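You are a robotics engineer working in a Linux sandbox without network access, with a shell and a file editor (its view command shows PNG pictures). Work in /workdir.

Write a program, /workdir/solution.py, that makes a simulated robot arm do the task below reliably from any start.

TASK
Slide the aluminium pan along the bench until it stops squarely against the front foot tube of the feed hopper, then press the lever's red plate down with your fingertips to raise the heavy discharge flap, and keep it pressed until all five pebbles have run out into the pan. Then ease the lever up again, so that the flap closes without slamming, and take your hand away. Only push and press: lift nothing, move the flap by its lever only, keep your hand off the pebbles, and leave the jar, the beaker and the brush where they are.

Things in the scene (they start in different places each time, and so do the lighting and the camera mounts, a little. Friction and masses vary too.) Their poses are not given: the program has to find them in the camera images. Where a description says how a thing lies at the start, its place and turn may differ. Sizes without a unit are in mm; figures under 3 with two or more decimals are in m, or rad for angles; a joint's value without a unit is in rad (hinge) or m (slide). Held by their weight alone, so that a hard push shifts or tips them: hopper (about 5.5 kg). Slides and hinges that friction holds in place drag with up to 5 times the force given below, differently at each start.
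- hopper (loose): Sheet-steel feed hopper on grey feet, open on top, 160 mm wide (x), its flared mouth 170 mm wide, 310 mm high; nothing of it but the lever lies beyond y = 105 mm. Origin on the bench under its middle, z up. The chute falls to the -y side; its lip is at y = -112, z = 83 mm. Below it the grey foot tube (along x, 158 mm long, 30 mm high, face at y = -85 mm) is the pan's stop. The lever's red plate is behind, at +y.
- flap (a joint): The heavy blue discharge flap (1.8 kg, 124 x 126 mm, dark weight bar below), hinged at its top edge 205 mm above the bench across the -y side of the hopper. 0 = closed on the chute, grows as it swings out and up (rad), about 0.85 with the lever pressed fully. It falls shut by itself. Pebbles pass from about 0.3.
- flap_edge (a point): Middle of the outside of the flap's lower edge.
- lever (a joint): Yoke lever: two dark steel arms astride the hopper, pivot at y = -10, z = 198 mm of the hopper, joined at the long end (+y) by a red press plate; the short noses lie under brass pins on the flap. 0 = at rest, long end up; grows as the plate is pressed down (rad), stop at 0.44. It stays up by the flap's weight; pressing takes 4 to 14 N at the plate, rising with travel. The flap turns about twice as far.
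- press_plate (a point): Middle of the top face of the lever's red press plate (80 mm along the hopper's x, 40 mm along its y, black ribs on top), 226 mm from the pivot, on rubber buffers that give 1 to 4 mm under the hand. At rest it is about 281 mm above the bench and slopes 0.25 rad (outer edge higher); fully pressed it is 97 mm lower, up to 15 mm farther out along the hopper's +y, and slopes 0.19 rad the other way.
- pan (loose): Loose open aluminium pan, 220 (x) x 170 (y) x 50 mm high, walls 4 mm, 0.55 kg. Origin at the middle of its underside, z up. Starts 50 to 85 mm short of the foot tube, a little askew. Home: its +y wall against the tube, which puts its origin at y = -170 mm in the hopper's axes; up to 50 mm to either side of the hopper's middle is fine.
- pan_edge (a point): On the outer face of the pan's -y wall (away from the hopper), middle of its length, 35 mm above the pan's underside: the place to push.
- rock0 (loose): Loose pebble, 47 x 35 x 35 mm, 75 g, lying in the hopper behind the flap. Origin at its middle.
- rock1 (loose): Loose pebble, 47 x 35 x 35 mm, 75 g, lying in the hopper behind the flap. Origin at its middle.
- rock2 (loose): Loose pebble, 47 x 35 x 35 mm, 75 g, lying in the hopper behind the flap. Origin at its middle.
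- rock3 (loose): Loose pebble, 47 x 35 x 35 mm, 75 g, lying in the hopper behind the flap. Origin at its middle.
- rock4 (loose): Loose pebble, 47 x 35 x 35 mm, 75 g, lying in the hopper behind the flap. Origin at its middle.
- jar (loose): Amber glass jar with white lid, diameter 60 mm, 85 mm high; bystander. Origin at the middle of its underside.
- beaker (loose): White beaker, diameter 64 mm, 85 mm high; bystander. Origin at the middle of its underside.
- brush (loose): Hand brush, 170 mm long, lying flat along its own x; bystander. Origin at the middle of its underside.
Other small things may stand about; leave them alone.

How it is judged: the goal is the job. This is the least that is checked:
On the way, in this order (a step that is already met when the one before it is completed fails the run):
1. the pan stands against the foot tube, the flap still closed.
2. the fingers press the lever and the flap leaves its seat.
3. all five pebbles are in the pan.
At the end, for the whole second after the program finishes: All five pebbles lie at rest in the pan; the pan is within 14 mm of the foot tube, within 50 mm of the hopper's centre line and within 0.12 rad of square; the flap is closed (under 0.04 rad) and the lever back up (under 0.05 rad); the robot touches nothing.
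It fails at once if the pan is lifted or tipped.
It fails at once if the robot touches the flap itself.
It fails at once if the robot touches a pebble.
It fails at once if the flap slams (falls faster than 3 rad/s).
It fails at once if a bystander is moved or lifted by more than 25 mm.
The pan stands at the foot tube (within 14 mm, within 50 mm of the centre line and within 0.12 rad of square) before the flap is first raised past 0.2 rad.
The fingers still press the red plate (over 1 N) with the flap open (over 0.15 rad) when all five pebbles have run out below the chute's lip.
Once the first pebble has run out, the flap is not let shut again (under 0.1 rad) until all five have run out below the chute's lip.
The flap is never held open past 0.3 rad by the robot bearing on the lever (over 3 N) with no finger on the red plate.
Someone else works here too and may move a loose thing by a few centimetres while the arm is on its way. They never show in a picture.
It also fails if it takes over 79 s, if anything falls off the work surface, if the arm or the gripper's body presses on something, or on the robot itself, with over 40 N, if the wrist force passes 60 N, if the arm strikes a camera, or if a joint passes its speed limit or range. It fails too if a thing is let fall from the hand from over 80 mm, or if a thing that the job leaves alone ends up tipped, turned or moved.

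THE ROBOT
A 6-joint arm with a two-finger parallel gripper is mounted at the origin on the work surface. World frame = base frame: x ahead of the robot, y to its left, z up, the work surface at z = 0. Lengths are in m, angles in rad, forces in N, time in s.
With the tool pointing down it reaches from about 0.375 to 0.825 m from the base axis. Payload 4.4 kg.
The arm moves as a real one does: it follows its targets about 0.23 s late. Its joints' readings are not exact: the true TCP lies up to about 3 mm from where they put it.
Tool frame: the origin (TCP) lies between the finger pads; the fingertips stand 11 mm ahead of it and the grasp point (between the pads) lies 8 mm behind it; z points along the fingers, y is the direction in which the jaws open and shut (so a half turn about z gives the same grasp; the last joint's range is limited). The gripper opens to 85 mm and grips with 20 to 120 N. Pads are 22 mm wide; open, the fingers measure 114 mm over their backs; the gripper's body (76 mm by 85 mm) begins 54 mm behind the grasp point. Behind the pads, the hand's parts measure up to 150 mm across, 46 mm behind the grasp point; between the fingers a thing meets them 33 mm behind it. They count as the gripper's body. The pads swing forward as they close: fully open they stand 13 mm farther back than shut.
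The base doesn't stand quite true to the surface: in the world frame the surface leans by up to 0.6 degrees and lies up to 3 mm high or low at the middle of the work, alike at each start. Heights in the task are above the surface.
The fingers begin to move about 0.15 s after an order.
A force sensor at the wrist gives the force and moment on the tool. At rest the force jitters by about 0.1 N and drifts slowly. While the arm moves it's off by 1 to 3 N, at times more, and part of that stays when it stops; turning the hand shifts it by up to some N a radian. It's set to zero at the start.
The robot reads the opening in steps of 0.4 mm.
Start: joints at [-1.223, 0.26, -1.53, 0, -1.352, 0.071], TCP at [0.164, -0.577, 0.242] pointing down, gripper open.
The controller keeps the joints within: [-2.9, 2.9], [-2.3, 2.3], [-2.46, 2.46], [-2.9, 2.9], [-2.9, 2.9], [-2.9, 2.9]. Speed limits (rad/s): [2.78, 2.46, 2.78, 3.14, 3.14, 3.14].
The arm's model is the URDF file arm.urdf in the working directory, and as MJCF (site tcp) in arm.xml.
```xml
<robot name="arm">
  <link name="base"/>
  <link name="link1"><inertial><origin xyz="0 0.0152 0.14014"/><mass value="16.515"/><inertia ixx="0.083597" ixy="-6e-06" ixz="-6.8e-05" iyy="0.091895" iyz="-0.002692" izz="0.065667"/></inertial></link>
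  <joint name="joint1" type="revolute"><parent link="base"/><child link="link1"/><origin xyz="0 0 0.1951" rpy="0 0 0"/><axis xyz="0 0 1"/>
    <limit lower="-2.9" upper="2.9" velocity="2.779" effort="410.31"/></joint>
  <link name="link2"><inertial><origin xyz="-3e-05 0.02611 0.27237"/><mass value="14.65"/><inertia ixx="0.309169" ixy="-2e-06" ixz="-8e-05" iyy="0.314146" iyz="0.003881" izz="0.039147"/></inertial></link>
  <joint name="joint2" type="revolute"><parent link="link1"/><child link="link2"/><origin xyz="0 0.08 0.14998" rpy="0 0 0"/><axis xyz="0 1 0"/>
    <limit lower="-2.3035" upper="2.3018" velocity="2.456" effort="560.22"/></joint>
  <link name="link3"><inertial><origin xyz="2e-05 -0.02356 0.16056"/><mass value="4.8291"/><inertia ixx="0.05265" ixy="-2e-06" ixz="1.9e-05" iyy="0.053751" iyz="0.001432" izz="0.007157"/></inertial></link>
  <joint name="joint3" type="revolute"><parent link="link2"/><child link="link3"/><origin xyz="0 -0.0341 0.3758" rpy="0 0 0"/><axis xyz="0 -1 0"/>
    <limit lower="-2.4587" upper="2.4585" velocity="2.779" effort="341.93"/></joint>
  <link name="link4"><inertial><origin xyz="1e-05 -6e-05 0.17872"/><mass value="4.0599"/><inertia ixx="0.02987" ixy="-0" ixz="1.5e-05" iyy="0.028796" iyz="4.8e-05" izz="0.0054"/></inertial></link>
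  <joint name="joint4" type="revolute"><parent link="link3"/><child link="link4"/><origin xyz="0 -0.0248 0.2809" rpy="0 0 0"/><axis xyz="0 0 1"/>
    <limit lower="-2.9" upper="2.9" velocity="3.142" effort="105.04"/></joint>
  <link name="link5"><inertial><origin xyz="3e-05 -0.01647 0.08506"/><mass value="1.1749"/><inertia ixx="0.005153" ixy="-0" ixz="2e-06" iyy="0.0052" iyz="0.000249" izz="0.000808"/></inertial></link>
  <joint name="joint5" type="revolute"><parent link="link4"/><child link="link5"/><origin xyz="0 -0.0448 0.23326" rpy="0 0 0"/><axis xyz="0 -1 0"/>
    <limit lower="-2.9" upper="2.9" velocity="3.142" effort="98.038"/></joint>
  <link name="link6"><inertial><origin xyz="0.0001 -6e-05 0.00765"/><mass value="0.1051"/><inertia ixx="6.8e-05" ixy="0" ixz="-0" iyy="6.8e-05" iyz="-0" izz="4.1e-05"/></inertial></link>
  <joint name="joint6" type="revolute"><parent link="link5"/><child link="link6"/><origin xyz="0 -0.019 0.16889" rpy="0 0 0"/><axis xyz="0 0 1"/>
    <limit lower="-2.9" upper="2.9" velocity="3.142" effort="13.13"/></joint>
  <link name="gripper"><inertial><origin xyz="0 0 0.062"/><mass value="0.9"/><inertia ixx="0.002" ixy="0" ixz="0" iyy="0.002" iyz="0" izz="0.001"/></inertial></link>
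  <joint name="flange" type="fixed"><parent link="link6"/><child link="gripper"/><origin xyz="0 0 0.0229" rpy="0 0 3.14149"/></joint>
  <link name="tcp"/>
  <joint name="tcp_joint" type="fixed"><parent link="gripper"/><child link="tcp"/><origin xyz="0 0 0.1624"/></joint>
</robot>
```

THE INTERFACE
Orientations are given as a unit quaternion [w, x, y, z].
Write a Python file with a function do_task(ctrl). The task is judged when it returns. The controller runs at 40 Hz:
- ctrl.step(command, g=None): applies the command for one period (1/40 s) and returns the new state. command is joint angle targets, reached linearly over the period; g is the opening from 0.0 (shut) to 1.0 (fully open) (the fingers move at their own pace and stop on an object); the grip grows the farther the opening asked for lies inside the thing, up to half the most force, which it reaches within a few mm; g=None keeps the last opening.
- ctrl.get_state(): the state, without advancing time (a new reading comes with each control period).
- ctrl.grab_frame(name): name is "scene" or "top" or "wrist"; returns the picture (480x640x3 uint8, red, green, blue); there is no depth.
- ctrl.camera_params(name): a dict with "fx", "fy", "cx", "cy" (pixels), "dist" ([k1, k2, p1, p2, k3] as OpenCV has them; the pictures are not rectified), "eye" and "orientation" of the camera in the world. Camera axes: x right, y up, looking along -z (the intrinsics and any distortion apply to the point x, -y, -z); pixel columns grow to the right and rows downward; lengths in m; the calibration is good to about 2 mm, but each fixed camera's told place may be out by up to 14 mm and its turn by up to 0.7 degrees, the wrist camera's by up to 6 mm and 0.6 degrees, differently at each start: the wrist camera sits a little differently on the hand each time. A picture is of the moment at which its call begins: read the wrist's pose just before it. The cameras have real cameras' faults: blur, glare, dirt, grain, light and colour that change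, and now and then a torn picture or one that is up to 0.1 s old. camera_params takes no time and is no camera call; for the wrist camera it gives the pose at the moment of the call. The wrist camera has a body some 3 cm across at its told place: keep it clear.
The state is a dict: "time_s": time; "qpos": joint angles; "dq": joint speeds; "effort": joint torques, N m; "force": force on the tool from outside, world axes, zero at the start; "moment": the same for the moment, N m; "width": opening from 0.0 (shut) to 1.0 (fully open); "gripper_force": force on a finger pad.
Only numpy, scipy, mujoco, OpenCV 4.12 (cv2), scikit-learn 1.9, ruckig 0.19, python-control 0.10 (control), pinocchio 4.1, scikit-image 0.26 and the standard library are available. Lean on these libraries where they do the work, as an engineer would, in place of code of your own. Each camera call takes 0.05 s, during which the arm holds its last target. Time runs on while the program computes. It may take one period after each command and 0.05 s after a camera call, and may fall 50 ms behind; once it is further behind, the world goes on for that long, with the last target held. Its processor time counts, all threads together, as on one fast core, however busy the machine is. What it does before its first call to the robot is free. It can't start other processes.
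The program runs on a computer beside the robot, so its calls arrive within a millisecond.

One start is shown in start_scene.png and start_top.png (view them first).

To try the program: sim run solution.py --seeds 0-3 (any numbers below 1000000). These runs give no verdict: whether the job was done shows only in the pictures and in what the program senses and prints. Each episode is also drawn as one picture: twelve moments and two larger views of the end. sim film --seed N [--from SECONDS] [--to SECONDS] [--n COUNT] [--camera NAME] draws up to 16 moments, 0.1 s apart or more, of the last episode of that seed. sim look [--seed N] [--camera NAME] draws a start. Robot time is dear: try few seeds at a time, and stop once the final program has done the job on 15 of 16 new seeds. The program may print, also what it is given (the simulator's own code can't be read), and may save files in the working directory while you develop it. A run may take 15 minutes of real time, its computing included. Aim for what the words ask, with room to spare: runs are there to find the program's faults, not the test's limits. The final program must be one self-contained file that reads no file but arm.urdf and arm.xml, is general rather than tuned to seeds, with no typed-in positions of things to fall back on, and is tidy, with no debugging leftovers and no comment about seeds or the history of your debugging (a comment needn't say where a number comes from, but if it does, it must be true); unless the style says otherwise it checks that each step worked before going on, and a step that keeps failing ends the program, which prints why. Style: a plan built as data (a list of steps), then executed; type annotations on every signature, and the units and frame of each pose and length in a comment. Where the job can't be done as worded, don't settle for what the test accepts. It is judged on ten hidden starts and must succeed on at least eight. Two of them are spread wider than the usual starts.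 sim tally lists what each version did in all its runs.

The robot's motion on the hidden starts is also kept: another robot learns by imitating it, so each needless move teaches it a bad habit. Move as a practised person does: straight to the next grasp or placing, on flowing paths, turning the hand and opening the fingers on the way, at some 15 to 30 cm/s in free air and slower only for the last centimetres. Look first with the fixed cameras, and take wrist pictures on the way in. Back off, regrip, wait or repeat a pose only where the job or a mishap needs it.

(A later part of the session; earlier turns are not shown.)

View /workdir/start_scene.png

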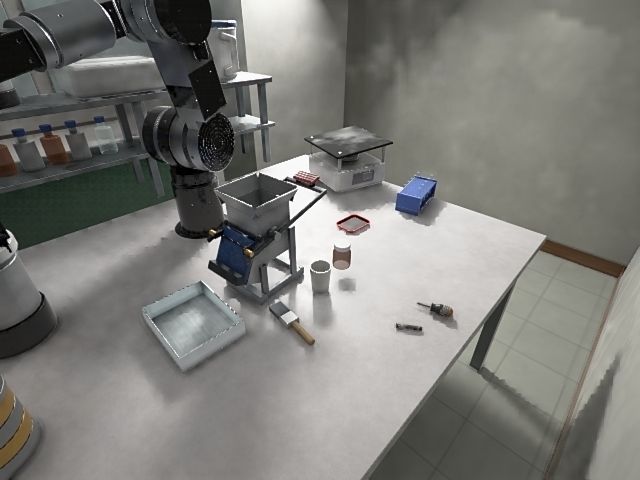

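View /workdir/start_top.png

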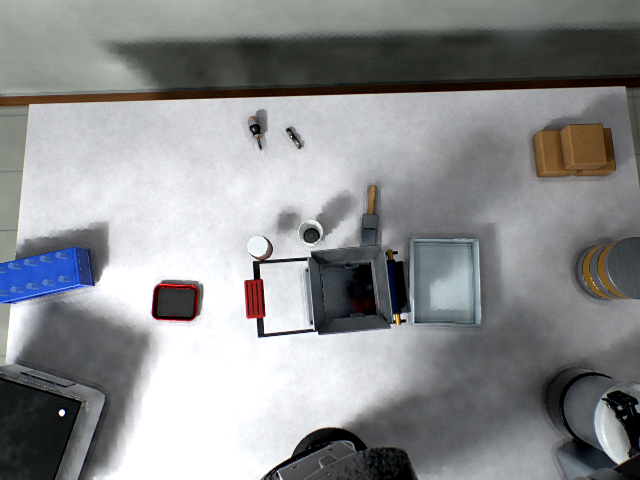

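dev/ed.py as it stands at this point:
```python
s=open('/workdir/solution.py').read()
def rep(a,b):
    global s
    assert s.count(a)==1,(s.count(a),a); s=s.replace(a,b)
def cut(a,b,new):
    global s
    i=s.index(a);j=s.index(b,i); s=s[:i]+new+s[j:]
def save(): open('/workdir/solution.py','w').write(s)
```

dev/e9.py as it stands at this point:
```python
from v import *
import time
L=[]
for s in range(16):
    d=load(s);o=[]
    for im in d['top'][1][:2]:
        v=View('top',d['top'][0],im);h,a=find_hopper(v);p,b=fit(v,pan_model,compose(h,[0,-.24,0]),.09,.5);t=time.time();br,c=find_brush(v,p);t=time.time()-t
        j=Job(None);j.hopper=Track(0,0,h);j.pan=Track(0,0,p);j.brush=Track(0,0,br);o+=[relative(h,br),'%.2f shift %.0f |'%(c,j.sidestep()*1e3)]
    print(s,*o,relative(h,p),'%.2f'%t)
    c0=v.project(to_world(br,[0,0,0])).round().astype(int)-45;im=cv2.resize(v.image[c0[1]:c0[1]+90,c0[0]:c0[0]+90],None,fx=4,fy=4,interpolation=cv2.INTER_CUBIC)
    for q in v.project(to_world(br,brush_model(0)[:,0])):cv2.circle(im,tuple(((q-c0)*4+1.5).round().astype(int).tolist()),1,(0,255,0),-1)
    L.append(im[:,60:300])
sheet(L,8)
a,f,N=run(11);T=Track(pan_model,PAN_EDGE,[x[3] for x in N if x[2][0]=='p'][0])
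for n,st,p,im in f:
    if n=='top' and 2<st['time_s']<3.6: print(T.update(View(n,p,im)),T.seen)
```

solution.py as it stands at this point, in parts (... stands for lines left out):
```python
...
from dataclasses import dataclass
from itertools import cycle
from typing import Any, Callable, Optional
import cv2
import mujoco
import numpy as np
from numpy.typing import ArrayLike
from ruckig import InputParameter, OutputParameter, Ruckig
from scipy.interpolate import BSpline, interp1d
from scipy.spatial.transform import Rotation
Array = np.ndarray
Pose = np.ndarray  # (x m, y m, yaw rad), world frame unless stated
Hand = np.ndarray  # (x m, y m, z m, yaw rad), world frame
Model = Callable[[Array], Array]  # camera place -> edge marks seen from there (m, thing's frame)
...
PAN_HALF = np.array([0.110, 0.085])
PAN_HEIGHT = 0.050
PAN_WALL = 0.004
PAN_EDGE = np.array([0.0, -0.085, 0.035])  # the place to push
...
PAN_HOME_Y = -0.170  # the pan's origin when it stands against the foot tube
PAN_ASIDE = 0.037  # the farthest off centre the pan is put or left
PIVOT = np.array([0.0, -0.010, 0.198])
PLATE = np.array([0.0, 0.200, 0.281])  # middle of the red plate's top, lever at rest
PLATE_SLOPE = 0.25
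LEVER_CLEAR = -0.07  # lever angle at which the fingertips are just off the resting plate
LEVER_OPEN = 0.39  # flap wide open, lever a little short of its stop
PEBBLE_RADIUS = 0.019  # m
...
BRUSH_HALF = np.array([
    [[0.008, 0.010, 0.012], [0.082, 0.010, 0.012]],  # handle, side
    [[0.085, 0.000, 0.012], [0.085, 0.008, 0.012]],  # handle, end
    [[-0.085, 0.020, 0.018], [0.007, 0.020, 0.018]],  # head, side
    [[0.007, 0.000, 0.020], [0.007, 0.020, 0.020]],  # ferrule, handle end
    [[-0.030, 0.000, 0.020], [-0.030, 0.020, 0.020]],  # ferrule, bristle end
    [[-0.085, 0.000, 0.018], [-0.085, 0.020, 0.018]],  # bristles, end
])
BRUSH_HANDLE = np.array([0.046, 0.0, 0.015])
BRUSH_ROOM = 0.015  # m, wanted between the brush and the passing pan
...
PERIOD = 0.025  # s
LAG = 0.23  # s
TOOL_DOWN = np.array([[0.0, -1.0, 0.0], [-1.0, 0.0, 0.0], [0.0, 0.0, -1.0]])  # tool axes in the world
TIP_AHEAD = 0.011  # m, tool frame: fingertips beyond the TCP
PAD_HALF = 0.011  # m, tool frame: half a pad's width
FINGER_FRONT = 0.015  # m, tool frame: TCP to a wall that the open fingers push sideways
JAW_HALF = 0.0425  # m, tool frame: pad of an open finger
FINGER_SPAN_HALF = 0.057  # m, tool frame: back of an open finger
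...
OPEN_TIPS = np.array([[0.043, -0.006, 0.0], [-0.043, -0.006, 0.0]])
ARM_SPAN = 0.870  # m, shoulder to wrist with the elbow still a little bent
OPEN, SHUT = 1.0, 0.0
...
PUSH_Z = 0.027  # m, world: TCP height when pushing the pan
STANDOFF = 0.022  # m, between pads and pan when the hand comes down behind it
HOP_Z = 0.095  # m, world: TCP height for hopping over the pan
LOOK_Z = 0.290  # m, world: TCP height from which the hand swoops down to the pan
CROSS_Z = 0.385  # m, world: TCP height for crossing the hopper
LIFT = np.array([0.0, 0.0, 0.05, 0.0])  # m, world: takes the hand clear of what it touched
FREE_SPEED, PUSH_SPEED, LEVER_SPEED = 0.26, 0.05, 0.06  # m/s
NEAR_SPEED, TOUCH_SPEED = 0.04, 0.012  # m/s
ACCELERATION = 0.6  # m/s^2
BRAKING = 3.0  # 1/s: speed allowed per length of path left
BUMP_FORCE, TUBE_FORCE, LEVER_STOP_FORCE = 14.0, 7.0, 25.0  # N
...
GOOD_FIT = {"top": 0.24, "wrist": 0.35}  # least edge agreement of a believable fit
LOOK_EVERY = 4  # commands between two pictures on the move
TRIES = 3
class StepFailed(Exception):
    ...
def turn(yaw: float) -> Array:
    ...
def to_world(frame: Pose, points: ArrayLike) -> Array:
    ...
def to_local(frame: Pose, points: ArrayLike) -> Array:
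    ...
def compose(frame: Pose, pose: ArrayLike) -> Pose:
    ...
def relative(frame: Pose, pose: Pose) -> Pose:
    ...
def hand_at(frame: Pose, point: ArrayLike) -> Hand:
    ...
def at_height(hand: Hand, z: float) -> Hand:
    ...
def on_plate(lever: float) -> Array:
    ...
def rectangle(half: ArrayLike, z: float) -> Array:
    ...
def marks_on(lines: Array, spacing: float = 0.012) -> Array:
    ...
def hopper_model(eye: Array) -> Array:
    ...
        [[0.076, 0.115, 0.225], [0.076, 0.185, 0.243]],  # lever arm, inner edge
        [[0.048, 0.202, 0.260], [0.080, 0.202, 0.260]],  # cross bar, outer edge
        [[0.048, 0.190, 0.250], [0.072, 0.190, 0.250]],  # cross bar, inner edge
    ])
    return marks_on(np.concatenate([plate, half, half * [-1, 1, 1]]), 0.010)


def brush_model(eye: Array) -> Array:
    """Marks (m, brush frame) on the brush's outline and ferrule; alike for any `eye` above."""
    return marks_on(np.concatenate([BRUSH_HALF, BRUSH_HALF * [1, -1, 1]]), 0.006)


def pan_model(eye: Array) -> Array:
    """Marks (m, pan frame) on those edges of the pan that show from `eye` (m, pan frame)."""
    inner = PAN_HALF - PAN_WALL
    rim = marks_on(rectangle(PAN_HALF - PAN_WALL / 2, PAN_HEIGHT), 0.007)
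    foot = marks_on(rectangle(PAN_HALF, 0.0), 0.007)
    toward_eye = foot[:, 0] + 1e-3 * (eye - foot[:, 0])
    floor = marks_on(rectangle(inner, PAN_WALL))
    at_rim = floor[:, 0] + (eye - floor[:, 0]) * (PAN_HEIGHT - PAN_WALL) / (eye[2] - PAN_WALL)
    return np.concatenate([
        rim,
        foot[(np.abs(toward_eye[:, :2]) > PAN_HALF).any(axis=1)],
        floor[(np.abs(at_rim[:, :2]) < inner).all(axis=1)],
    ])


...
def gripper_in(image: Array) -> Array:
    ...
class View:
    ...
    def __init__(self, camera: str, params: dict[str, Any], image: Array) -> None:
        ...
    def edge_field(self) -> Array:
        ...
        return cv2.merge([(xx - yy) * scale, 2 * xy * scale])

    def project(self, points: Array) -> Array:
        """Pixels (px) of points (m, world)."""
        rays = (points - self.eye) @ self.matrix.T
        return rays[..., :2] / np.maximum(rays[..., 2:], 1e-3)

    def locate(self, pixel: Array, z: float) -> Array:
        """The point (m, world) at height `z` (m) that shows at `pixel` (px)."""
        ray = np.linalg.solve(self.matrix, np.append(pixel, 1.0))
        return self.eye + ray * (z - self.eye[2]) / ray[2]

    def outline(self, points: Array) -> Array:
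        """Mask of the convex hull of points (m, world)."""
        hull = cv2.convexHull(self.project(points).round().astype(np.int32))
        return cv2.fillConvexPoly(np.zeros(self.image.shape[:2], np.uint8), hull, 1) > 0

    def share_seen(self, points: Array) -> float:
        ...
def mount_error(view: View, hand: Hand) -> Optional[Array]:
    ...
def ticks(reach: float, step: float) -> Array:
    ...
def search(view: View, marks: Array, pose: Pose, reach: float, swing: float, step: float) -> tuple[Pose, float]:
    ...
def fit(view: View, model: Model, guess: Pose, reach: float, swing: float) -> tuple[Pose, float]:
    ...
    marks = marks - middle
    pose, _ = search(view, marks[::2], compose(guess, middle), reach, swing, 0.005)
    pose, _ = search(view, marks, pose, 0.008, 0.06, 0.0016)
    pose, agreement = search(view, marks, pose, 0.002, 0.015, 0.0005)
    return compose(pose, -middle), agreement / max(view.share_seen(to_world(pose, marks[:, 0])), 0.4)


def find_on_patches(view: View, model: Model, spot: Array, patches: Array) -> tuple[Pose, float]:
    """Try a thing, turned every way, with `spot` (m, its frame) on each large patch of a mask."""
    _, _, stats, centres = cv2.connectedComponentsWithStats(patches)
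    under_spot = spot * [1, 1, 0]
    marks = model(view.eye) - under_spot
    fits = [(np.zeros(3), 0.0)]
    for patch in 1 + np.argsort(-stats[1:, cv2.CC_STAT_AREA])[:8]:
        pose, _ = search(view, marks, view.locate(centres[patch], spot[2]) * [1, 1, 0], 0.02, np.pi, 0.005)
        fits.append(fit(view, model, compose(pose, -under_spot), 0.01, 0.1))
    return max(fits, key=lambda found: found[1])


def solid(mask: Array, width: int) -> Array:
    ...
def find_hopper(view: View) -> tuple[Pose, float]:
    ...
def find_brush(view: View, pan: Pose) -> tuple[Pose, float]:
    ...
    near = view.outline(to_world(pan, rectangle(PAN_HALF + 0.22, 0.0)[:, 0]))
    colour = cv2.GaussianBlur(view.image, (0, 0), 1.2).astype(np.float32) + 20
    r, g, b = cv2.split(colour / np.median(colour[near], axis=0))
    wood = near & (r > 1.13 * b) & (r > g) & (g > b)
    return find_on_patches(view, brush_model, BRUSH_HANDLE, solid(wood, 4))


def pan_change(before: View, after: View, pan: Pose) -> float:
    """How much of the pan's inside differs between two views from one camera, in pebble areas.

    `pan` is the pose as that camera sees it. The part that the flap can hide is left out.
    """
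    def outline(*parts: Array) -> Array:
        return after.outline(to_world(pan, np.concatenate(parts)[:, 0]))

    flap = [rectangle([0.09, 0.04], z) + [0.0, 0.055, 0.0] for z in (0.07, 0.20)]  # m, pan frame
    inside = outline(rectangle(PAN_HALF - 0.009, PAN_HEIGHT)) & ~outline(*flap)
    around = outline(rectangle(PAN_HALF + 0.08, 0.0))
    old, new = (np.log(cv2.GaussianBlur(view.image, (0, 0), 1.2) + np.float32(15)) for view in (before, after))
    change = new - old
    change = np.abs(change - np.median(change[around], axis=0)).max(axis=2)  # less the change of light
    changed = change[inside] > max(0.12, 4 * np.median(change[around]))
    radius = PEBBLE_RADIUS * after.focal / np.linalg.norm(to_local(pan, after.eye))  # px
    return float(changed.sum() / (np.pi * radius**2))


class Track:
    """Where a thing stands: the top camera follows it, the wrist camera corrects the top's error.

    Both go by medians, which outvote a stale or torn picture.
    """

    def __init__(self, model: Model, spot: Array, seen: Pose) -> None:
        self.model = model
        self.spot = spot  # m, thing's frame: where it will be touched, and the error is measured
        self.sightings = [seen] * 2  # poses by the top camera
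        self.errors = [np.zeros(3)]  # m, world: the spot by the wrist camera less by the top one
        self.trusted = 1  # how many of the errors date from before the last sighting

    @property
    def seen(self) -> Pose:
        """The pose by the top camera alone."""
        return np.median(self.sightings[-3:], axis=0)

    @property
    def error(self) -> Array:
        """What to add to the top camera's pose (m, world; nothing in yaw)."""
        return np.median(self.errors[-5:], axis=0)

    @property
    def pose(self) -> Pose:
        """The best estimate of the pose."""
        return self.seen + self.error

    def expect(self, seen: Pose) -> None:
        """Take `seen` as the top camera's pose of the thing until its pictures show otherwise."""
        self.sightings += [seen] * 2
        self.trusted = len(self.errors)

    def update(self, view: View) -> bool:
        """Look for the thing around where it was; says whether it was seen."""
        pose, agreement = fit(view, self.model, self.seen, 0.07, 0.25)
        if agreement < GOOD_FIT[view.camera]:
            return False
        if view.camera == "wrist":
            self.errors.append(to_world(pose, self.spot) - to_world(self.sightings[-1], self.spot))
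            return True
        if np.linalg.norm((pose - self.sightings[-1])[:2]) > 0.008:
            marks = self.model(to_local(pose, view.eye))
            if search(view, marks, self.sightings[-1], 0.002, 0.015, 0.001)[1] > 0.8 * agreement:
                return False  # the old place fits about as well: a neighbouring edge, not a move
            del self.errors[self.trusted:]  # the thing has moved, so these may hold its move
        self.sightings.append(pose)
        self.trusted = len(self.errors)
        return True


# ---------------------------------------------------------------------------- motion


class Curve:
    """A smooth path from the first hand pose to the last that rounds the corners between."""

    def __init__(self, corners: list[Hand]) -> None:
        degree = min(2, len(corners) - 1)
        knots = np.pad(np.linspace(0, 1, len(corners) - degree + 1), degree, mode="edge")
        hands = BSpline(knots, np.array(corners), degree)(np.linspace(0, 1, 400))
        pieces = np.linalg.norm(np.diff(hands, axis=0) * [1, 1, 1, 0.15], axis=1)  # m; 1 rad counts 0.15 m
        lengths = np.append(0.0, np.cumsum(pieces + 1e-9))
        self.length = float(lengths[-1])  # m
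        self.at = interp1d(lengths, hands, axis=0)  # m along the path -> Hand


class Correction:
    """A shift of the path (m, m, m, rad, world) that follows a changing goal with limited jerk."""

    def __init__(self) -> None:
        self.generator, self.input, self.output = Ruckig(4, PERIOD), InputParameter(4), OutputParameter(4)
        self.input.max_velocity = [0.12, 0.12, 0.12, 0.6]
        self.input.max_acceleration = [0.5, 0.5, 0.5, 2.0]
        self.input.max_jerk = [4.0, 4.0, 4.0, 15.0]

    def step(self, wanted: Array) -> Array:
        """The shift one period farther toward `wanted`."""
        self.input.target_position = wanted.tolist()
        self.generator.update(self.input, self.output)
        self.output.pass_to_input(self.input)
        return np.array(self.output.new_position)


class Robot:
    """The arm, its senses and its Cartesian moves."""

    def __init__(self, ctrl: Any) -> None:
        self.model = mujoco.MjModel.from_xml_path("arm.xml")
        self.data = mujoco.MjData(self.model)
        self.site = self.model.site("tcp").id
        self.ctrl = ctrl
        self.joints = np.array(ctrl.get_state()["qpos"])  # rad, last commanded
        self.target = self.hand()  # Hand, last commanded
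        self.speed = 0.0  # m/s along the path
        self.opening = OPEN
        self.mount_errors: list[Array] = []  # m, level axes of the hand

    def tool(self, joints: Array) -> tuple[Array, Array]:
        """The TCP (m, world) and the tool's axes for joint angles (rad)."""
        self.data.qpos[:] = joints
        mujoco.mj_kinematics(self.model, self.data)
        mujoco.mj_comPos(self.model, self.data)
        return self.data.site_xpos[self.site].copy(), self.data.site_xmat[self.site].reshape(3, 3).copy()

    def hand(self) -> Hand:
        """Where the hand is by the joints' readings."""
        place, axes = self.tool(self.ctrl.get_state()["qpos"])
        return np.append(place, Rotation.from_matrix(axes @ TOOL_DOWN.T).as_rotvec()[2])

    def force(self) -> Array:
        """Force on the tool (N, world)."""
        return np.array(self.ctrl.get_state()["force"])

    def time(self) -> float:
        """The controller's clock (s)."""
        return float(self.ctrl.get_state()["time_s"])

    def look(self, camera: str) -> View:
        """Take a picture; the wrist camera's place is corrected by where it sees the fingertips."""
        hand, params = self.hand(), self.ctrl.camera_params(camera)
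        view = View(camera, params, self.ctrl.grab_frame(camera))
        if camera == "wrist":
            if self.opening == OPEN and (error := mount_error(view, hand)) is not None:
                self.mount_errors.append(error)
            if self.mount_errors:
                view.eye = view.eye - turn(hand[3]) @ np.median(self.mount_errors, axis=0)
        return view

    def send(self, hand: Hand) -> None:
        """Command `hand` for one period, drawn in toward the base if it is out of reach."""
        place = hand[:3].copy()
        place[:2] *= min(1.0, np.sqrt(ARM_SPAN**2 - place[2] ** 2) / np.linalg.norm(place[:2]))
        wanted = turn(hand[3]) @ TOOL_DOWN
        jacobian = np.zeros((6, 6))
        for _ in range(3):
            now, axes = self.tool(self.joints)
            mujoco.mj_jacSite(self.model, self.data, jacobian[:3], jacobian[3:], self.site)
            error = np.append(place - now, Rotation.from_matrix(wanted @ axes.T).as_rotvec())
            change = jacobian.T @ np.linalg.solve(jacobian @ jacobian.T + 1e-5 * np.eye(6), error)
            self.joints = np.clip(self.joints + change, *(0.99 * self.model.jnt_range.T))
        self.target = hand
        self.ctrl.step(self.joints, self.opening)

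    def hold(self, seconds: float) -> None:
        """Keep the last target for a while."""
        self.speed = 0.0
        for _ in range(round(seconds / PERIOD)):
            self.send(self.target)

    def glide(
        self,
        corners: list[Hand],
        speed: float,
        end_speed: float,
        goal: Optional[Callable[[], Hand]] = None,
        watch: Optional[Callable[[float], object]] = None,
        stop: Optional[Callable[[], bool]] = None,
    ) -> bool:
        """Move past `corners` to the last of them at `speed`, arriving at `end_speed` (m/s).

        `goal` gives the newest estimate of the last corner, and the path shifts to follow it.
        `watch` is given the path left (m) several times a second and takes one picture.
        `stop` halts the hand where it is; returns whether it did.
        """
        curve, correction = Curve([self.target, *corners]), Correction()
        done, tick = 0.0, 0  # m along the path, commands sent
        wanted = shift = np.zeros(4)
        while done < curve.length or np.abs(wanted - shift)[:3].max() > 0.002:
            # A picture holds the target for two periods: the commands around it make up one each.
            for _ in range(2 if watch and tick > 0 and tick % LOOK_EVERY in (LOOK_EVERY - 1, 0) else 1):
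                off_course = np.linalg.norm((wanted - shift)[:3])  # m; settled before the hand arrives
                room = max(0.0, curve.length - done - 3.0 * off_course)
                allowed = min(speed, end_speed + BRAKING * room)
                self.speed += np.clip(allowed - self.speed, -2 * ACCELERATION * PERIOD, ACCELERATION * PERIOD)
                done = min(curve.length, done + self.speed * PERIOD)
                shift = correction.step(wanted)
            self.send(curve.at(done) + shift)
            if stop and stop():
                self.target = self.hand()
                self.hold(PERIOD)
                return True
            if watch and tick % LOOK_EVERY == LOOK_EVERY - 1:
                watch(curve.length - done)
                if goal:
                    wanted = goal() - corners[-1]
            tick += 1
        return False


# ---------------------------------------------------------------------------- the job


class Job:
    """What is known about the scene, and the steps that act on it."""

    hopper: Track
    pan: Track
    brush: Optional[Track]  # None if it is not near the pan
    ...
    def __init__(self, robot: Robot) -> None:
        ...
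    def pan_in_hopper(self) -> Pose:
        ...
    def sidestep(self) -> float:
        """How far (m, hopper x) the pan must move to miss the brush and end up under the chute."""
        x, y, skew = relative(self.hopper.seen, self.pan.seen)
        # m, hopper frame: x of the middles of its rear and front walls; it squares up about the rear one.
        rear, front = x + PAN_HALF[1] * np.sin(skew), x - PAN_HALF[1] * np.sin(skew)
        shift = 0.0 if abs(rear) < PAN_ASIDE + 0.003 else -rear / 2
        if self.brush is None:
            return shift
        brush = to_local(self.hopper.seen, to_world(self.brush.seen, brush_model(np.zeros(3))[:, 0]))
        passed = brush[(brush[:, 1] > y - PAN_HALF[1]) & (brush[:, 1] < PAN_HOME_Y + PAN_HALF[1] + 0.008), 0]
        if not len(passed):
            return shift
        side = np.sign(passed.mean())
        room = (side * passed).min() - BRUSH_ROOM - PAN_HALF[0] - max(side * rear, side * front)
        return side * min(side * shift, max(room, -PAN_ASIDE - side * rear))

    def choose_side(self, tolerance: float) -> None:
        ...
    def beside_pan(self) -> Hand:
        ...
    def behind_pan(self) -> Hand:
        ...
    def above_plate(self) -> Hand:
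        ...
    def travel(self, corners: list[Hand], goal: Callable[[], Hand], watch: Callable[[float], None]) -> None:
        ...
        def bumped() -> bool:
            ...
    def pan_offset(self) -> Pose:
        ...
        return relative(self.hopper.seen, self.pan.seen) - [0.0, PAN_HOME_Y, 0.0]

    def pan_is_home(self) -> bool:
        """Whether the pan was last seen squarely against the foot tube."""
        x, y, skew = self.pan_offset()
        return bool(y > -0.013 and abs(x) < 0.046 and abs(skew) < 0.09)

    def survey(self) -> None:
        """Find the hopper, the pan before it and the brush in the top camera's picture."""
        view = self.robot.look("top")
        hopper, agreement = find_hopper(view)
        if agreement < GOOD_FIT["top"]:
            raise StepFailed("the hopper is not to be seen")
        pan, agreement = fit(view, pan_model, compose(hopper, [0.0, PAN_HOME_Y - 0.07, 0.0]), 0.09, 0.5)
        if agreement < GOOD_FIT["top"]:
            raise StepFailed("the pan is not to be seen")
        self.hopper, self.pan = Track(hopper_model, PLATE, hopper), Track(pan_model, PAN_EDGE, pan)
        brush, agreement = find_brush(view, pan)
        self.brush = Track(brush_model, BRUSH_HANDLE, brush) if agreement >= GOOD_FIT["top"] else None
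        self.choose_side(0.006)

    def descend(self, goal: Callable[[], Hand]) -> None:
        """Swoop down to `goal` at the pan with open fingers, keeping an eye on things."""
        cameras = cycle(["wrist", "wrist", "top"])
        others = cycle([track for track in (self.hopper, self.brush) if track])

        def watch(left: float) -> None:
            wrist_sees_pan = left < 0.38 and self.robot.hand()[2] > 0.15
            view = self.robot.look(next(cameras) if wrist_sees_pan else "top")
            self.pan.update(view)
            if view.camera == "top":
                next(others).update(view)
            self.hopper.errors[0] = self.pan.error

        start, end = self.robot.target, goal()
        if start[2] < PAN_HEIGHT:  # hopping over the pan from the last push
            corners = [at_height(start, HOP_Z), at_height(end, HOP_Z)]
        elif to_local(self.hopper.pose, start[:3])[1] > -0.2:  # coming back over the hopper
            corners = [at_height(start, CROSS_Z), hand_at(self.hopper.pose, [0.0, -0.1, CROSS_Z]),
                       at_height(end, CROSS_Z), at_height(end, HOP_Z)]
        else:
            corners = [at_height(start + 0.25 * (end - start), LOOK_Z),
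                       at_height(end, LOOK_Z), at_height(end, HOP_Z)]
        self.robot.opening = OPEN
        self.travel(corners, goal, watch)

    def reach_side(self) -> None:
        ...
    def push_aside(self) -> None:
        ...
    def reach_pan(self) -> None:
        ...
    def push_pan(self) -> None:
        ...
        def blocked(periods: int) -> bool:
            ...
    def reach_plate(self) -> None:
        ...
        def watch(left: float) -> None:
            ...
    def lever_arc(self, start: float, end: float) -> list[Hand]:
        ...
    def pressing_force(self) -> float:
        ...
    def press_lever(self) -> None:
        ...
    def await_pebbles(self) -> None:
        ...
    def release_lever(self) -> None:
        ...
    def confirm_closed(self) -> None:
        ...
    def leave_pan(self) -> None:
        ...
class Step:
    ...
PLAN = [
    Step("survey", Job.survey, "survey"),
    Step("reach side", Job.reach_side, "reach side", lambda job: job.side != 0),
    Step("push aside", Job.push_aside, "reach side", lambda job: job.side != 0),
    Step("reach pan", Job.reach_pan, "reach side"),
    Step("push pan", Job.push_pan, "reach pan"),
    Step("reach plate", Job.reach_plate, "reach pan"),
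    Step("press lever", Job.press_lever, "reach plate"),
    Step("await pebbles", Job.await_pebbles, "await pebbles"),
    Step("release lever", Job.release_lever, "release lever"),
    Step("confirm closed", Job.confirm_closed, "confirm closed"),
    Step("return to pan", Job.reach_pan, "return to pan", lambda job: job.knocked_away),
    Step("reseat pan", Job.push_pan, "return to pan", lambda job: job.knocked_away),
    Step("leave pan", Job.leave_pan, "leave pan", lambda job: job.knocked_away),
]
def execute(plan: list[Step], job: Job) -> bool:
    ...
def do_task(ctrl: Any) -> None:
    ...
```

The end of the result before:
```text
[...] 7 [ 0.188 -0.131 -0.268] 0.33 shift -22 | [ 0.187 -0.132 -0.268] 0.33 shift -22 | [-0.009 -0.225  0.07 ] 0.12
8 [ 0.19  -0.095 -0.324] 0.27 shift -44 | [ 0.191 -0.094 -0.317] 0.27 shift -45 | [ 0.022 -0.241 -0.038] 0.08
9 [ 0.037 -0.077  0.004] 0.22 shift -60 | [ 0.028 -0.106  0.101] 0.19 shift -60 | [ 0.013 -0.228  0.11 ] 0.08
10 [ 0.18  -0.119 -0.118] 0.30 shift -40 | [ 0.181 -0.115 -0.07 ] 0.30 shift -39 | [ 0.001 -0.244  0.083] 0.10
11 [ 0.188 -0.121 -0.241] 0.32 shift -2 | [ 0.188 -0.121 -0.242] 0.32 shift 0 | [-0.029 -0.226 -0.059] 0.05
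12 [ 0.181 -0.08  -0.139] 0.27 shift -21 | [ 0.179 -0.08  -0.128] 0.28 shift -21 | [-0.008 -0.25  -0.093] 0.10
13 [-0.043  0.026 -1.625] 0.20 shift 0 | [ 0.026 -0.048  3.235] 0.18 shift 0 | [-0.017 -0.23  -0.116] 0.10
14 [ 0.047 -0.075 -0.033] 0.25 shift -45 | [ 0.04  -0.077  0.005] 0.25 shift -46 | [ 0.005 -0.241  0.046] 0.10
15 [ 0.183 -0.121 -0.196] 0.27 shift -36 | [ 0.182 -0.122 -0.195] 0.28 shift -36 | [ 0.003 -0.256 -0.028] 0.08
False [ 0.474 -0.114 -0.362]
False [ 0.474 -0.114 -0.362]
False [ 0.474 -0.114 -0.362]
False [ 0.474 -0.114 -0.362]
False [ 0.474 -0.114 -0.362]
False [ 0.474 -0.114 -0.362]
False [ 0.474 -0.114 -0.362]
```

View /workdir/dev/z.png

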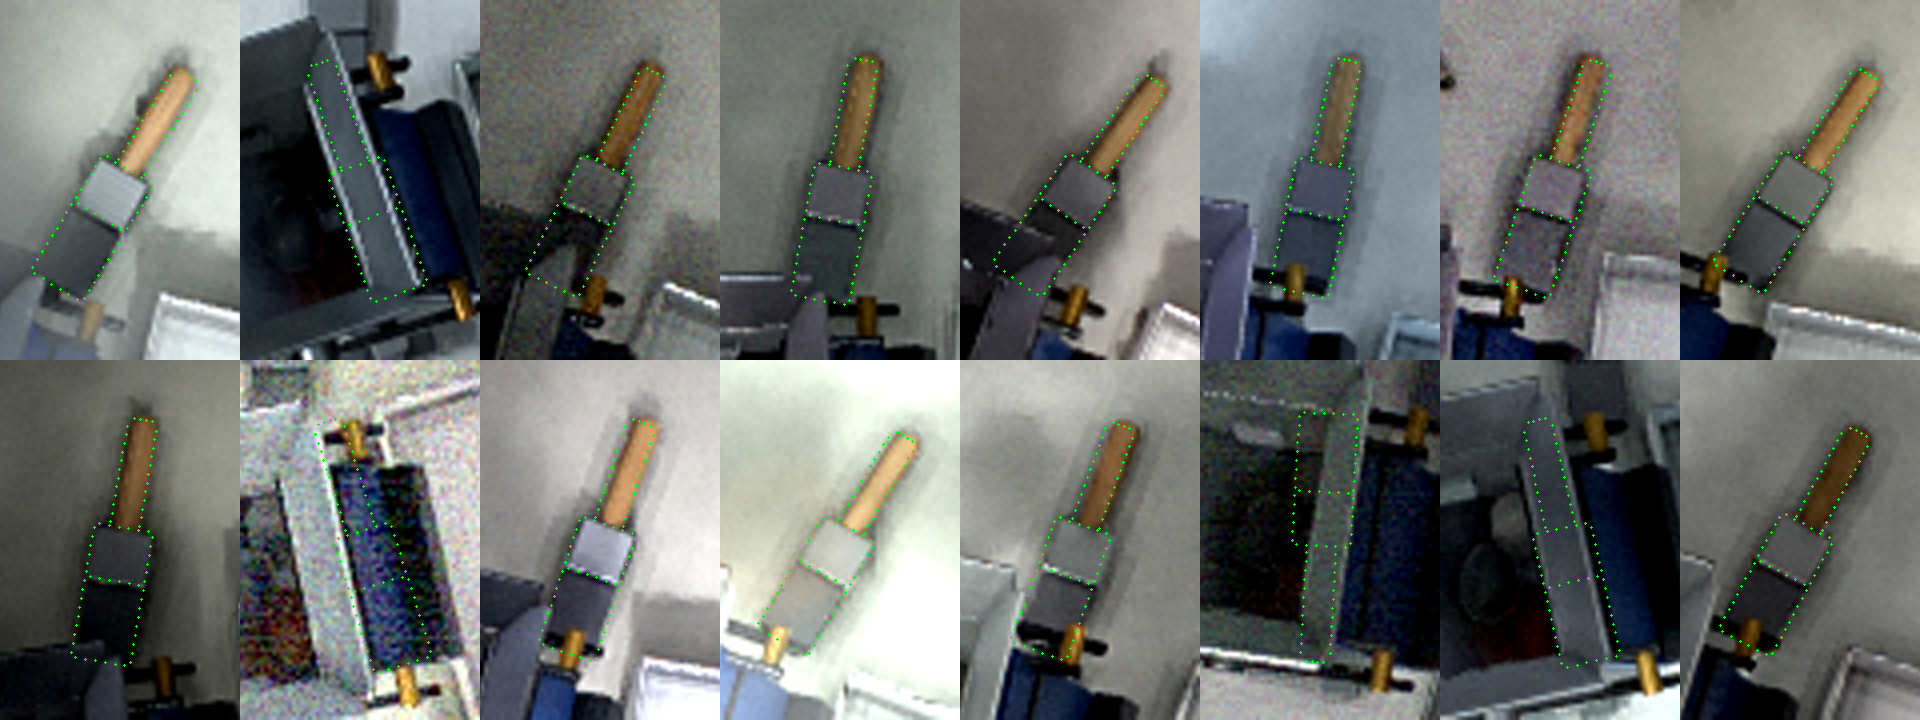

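```bash
cd /workdir/dev; python3 - <<'E'
from ed import *
cut('def find_on_patches','def pan_change','''def patches(mask: Array, width: int) -> list[Array]:
    """Pixels (px) of the largest parts of a mask that are at least `width` (px) across."""
    solid = cv2.morphologyEx(mask.astype(np.uint8), cv2.MORPH_OPEN, np.ones((width, width), np.uint8))
    _, labels, stats, _ = cv2.connectedComponentsWithStats(solid)
    largest = 1 + np.argsort(-stats[1:, cv2.CC_STAT_AREA])[:8]
    return [cv2.findNonZero((labels == label).astype(np.uint8))[:, 0] for label in largest]


def find_hopper(view: View) -> tuple[Pose, float]:
    """Try the hopper, turned every way, with its plate on each red patch: best pose and agreement."""
    r, g, b = cv2.split(cv2.GaussianBlur(view.image, (0, 0), 1.5).astype(np.float32))
    red = (r - np.maximum(g, b) - np.abs(g - b)) / (r + 20) > 0.09
    under_plate = PLATE * [1, 1, 0]
    marks = hopper_model(view.eye) - under_plate
    fits = [(np.zeros(3), 0.0)]
    for pixels in patches(red, 9):
        pose, _ = search(view, marks, view.locate(pixels.mean(axis=0), PLATE[2]) * [1, 1, 0], 0.025, np.pi, 0.005)
        fits.append(fit(view, hopper_model, compose(pose, -under_plate), 0.02, 0.1))
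    return max(fits, key=lambda found: found[1])


def find_brush(view: View, pan: Pose) -> Optional[Pose]:
    """The pose of the brush, known by its wooden handle, if it shows near the pan."""
    near = view.outline(to_world(pan, rectangle(PAN_HALF + 0.24, 0.0)[:, 0]))
    colour = cv2.GaussianBlur(view.image, (0, 0), 1.0).astype(np.float32) + 20
    r, g, b = cv2.split(colour / np.median(colour[::4, ::4][near[::4, ::4]], axis=0))
    fits = []
    for pixels in patches(near & (r > 1.2 * b) & (r > g) & (g > b), 4):
        points = view.locate(pixels, BRUSH_HANDLE[2])[:, :2]  # m, world
        spread, axes = np.linalg.eigh(np.cov(points.T))
        width, length = np.sqrt(12 * spread)  # m
        if 0.010 < width < 0.032 and 0.065 < length < 0.095:
            for along in (axes[:, 1], -axes[:, 1]):
                handle = np.append(points.mean(axis=0), np.arctan2(along[1], along[0]))
                fits.append(search(view, BRUSH_MARKS, compose(handle, BRUSH_HANDLE * [-1, 0, 0]), 0.003, 0.08, 0.001))
    return max(fits, key=lambda found: found[1])[0] if fits else None


''')
cut('def brush_model','def pan_model','''BRUSH_MARKS = marks_on(np.concatenate([BRUSH_HALF, BRUSH_HALF * [1, -1, 1]]), 0.006)  # m, brush frame


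''')
cut('    def locate','    def outline','''    def locate(self, pixels: Array, z: float) -> Array:
        """The points (m, world) at height `z` (m) that show at `pixels` (px)."""
        rays = np.insert(pixels, 2, 1, axis=-1) @ np.linalg.inv(self.matrix).T
        return self.eye + rays * (z - self.eye[2]) / rays[..., 2:]

''')
rep('brush: Optional[Track]  # None if it is not near the pan','brush: list[Pose]  # its sightings by the top camera; none if it is not near the pan')
rep('''        if self.brush is None:
            return shift
        brush = to_local(self.hopper.seen, to_world(self.brush.seen, brush_model(np.zeros(3))[:, 0]))''','''        if not self.brush:
            return shift
        outlines = [to_world(pose, BRUSH_MARKS[:, 0]) for pose in self.brush[-3:]]
        brush = to_local(self.hopper.seen, np.median(outlines, axis=0))  # m, hopper frame''')
cut('        brush, agreement = find_brush','        self.choose_side(0.006)','''        self.brush = []
        self.note_brush(view)
''')
rep('    def survey','''    def note_brush(self, view: View) -> None:
        """Look for the brush in a top view."""
        if (pose := find_brush(view, self.pan.seen)) is not None:
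            self.brush.append(pose)

    def survey''')
rep('cycle([track for track in (self.hopper, self.brush) if track])','cycle([self.hopper.update, self.note_brush])')
rep('next(others).update(view)','next(others)(view)')
save()
E
sed -i 's/br,c=find_brush(v,p)/br,c=find_brush(v,p),0/; s/j.brush=Track(0,0,br)/j.brush=[br]/; /^a,f,N=run(11)/,$d' e9.py; python3 e9.py
```

```text
0 [ 0.187 -0.091 -0.251] 0.00 shift -44 | [ 0.188 -0.091 -0.252] 0.00 shift -43 | [ 0.015 -0.228  0.055] 0.01
Traceback (most recent call last):
  File "/workdir/dev/e9.py", line 11, in <module>
    for q in v.project(to_world(br,brush_model(0)[:,0])):cv2.circle(im,tuple(((q-c0)*4+1.5).round().astype(int).tolist()),1,(0,255,0),-1)
                                   ^^^^^^^^^^^
NameError: name 'brush_model' is not defined
```

```bash
cd /workdir/dev; sed -i 's/brush_model(0)/BRUSH_MARKS/' e9.py; python3 e9.py
```

View /workdir/dev/z.png

```text
0 [ 0.187 -0.091 -0.251] 0.00 shift -44 | [ 0.188 -0.091 -0.252] 0.00 shift -43 | [ 0.015 -0.228  0.055] 0.01
1 [ 0.18  -0.106 -0.396] 0.00 shift -23 | [ 0.18  -0.106 -0.396] 0.00 shift -22 | [-0.009 -0.24  -0.019] 0.01
2 [ 0.19  -0.105 -0.161] 0.00 shift -40 | [ 0.189 -0.106 -0.152] 0.00 shift -39 | [ 0.01  -0.238 -0.101] 0.01
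3 [ 0.186 -0.097 -0.231] 0.00 shift -11 | [ 0.185 -0.098 -0.223] 0.00 shift -11 | [-0.02  -0.246 -0.074] 0.01
4 [ 0.186 -0.094 -0.269] 0.00 shift -40 | [ 0.185 -0.096 -0.267] 0.00 shift -38 | [ 0.007 -0.237 -0.073] 0.01
5 [ 0.189 -0.116 -0.076] 0.00 shift -5 | [ 0.189 -0.116 -0.086] 0.00 shift -5 | [-0.023 -0.246 -0.108] 0.01
6 [ 0.195 -0.124 -0.231] 0.00 shift -48 | [ 0.195 -0.125 -0.232] 0.00 shift -47 | [ 0.027 -0.235 -0.037] 0.01
7 [ 0.188 -0.133 -0.286] 0.00 shift -23 | [ 0.186 -0.134 -0.292] 0.00 shift -22 | [-0.009 -0.225  0.07 ] 0.01
8 [ 0.189 -0.098 -0.361] 0.00 shift -44 | [ 0.191 -0.096 -0.341] 0.00 shift -44 | [ 0.022 -0.241 -0.038] 0.01
9 [ 0.185 -0.082 -0.296] 0.00 shift -47 | [ 0.184 -0.081 -0.315] 0.00 shift -36 | [ 0.013 -0.228  0.11 ] 0.01
10 [ 0.181 -0.119 -0.114] 0.00 shift -39 | [ 0.181 -0.118 -0.112] 0.00 shift -39 | [ 0.001 -0.244  0.083] 0.01
11 [ 0.188 -0.122 -0.241] 0.00 shift -2 | [ 0.188 -0.122 -0.253] 0.00 shift 0 | [-0.029 -0.226 -0.059] 0.01
12 [ 0.18  -0.085 -0.183] 0.00 shift -21 | [ 0.18  -0.085 -0.185] 0.00 shift -21 | [-0.008 -0.25  -0.093] 0.01
13 [ 0.193 -0.118  0.007] 0.00 shift -10 | [ 0.194 -0.119 -0.01 ] 0.00 shift -10 | [-0.017 -0.23  -0.116] 0.01
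14 [ 0.19  -0.125 -0.076] 0.00 shift -30 | [ 0.19  -0.125 -0.056] 0.00 shift -30 | [ 0.005 -0.241  0.046] 0.01
15 [ 0.183 -0.122 -0.196] 0.00 shift -35 | [ 0.182 -0.123 -0.195] 0.00 shift -35 | [ 0.003 -0.256 -0.028] 0.01
```

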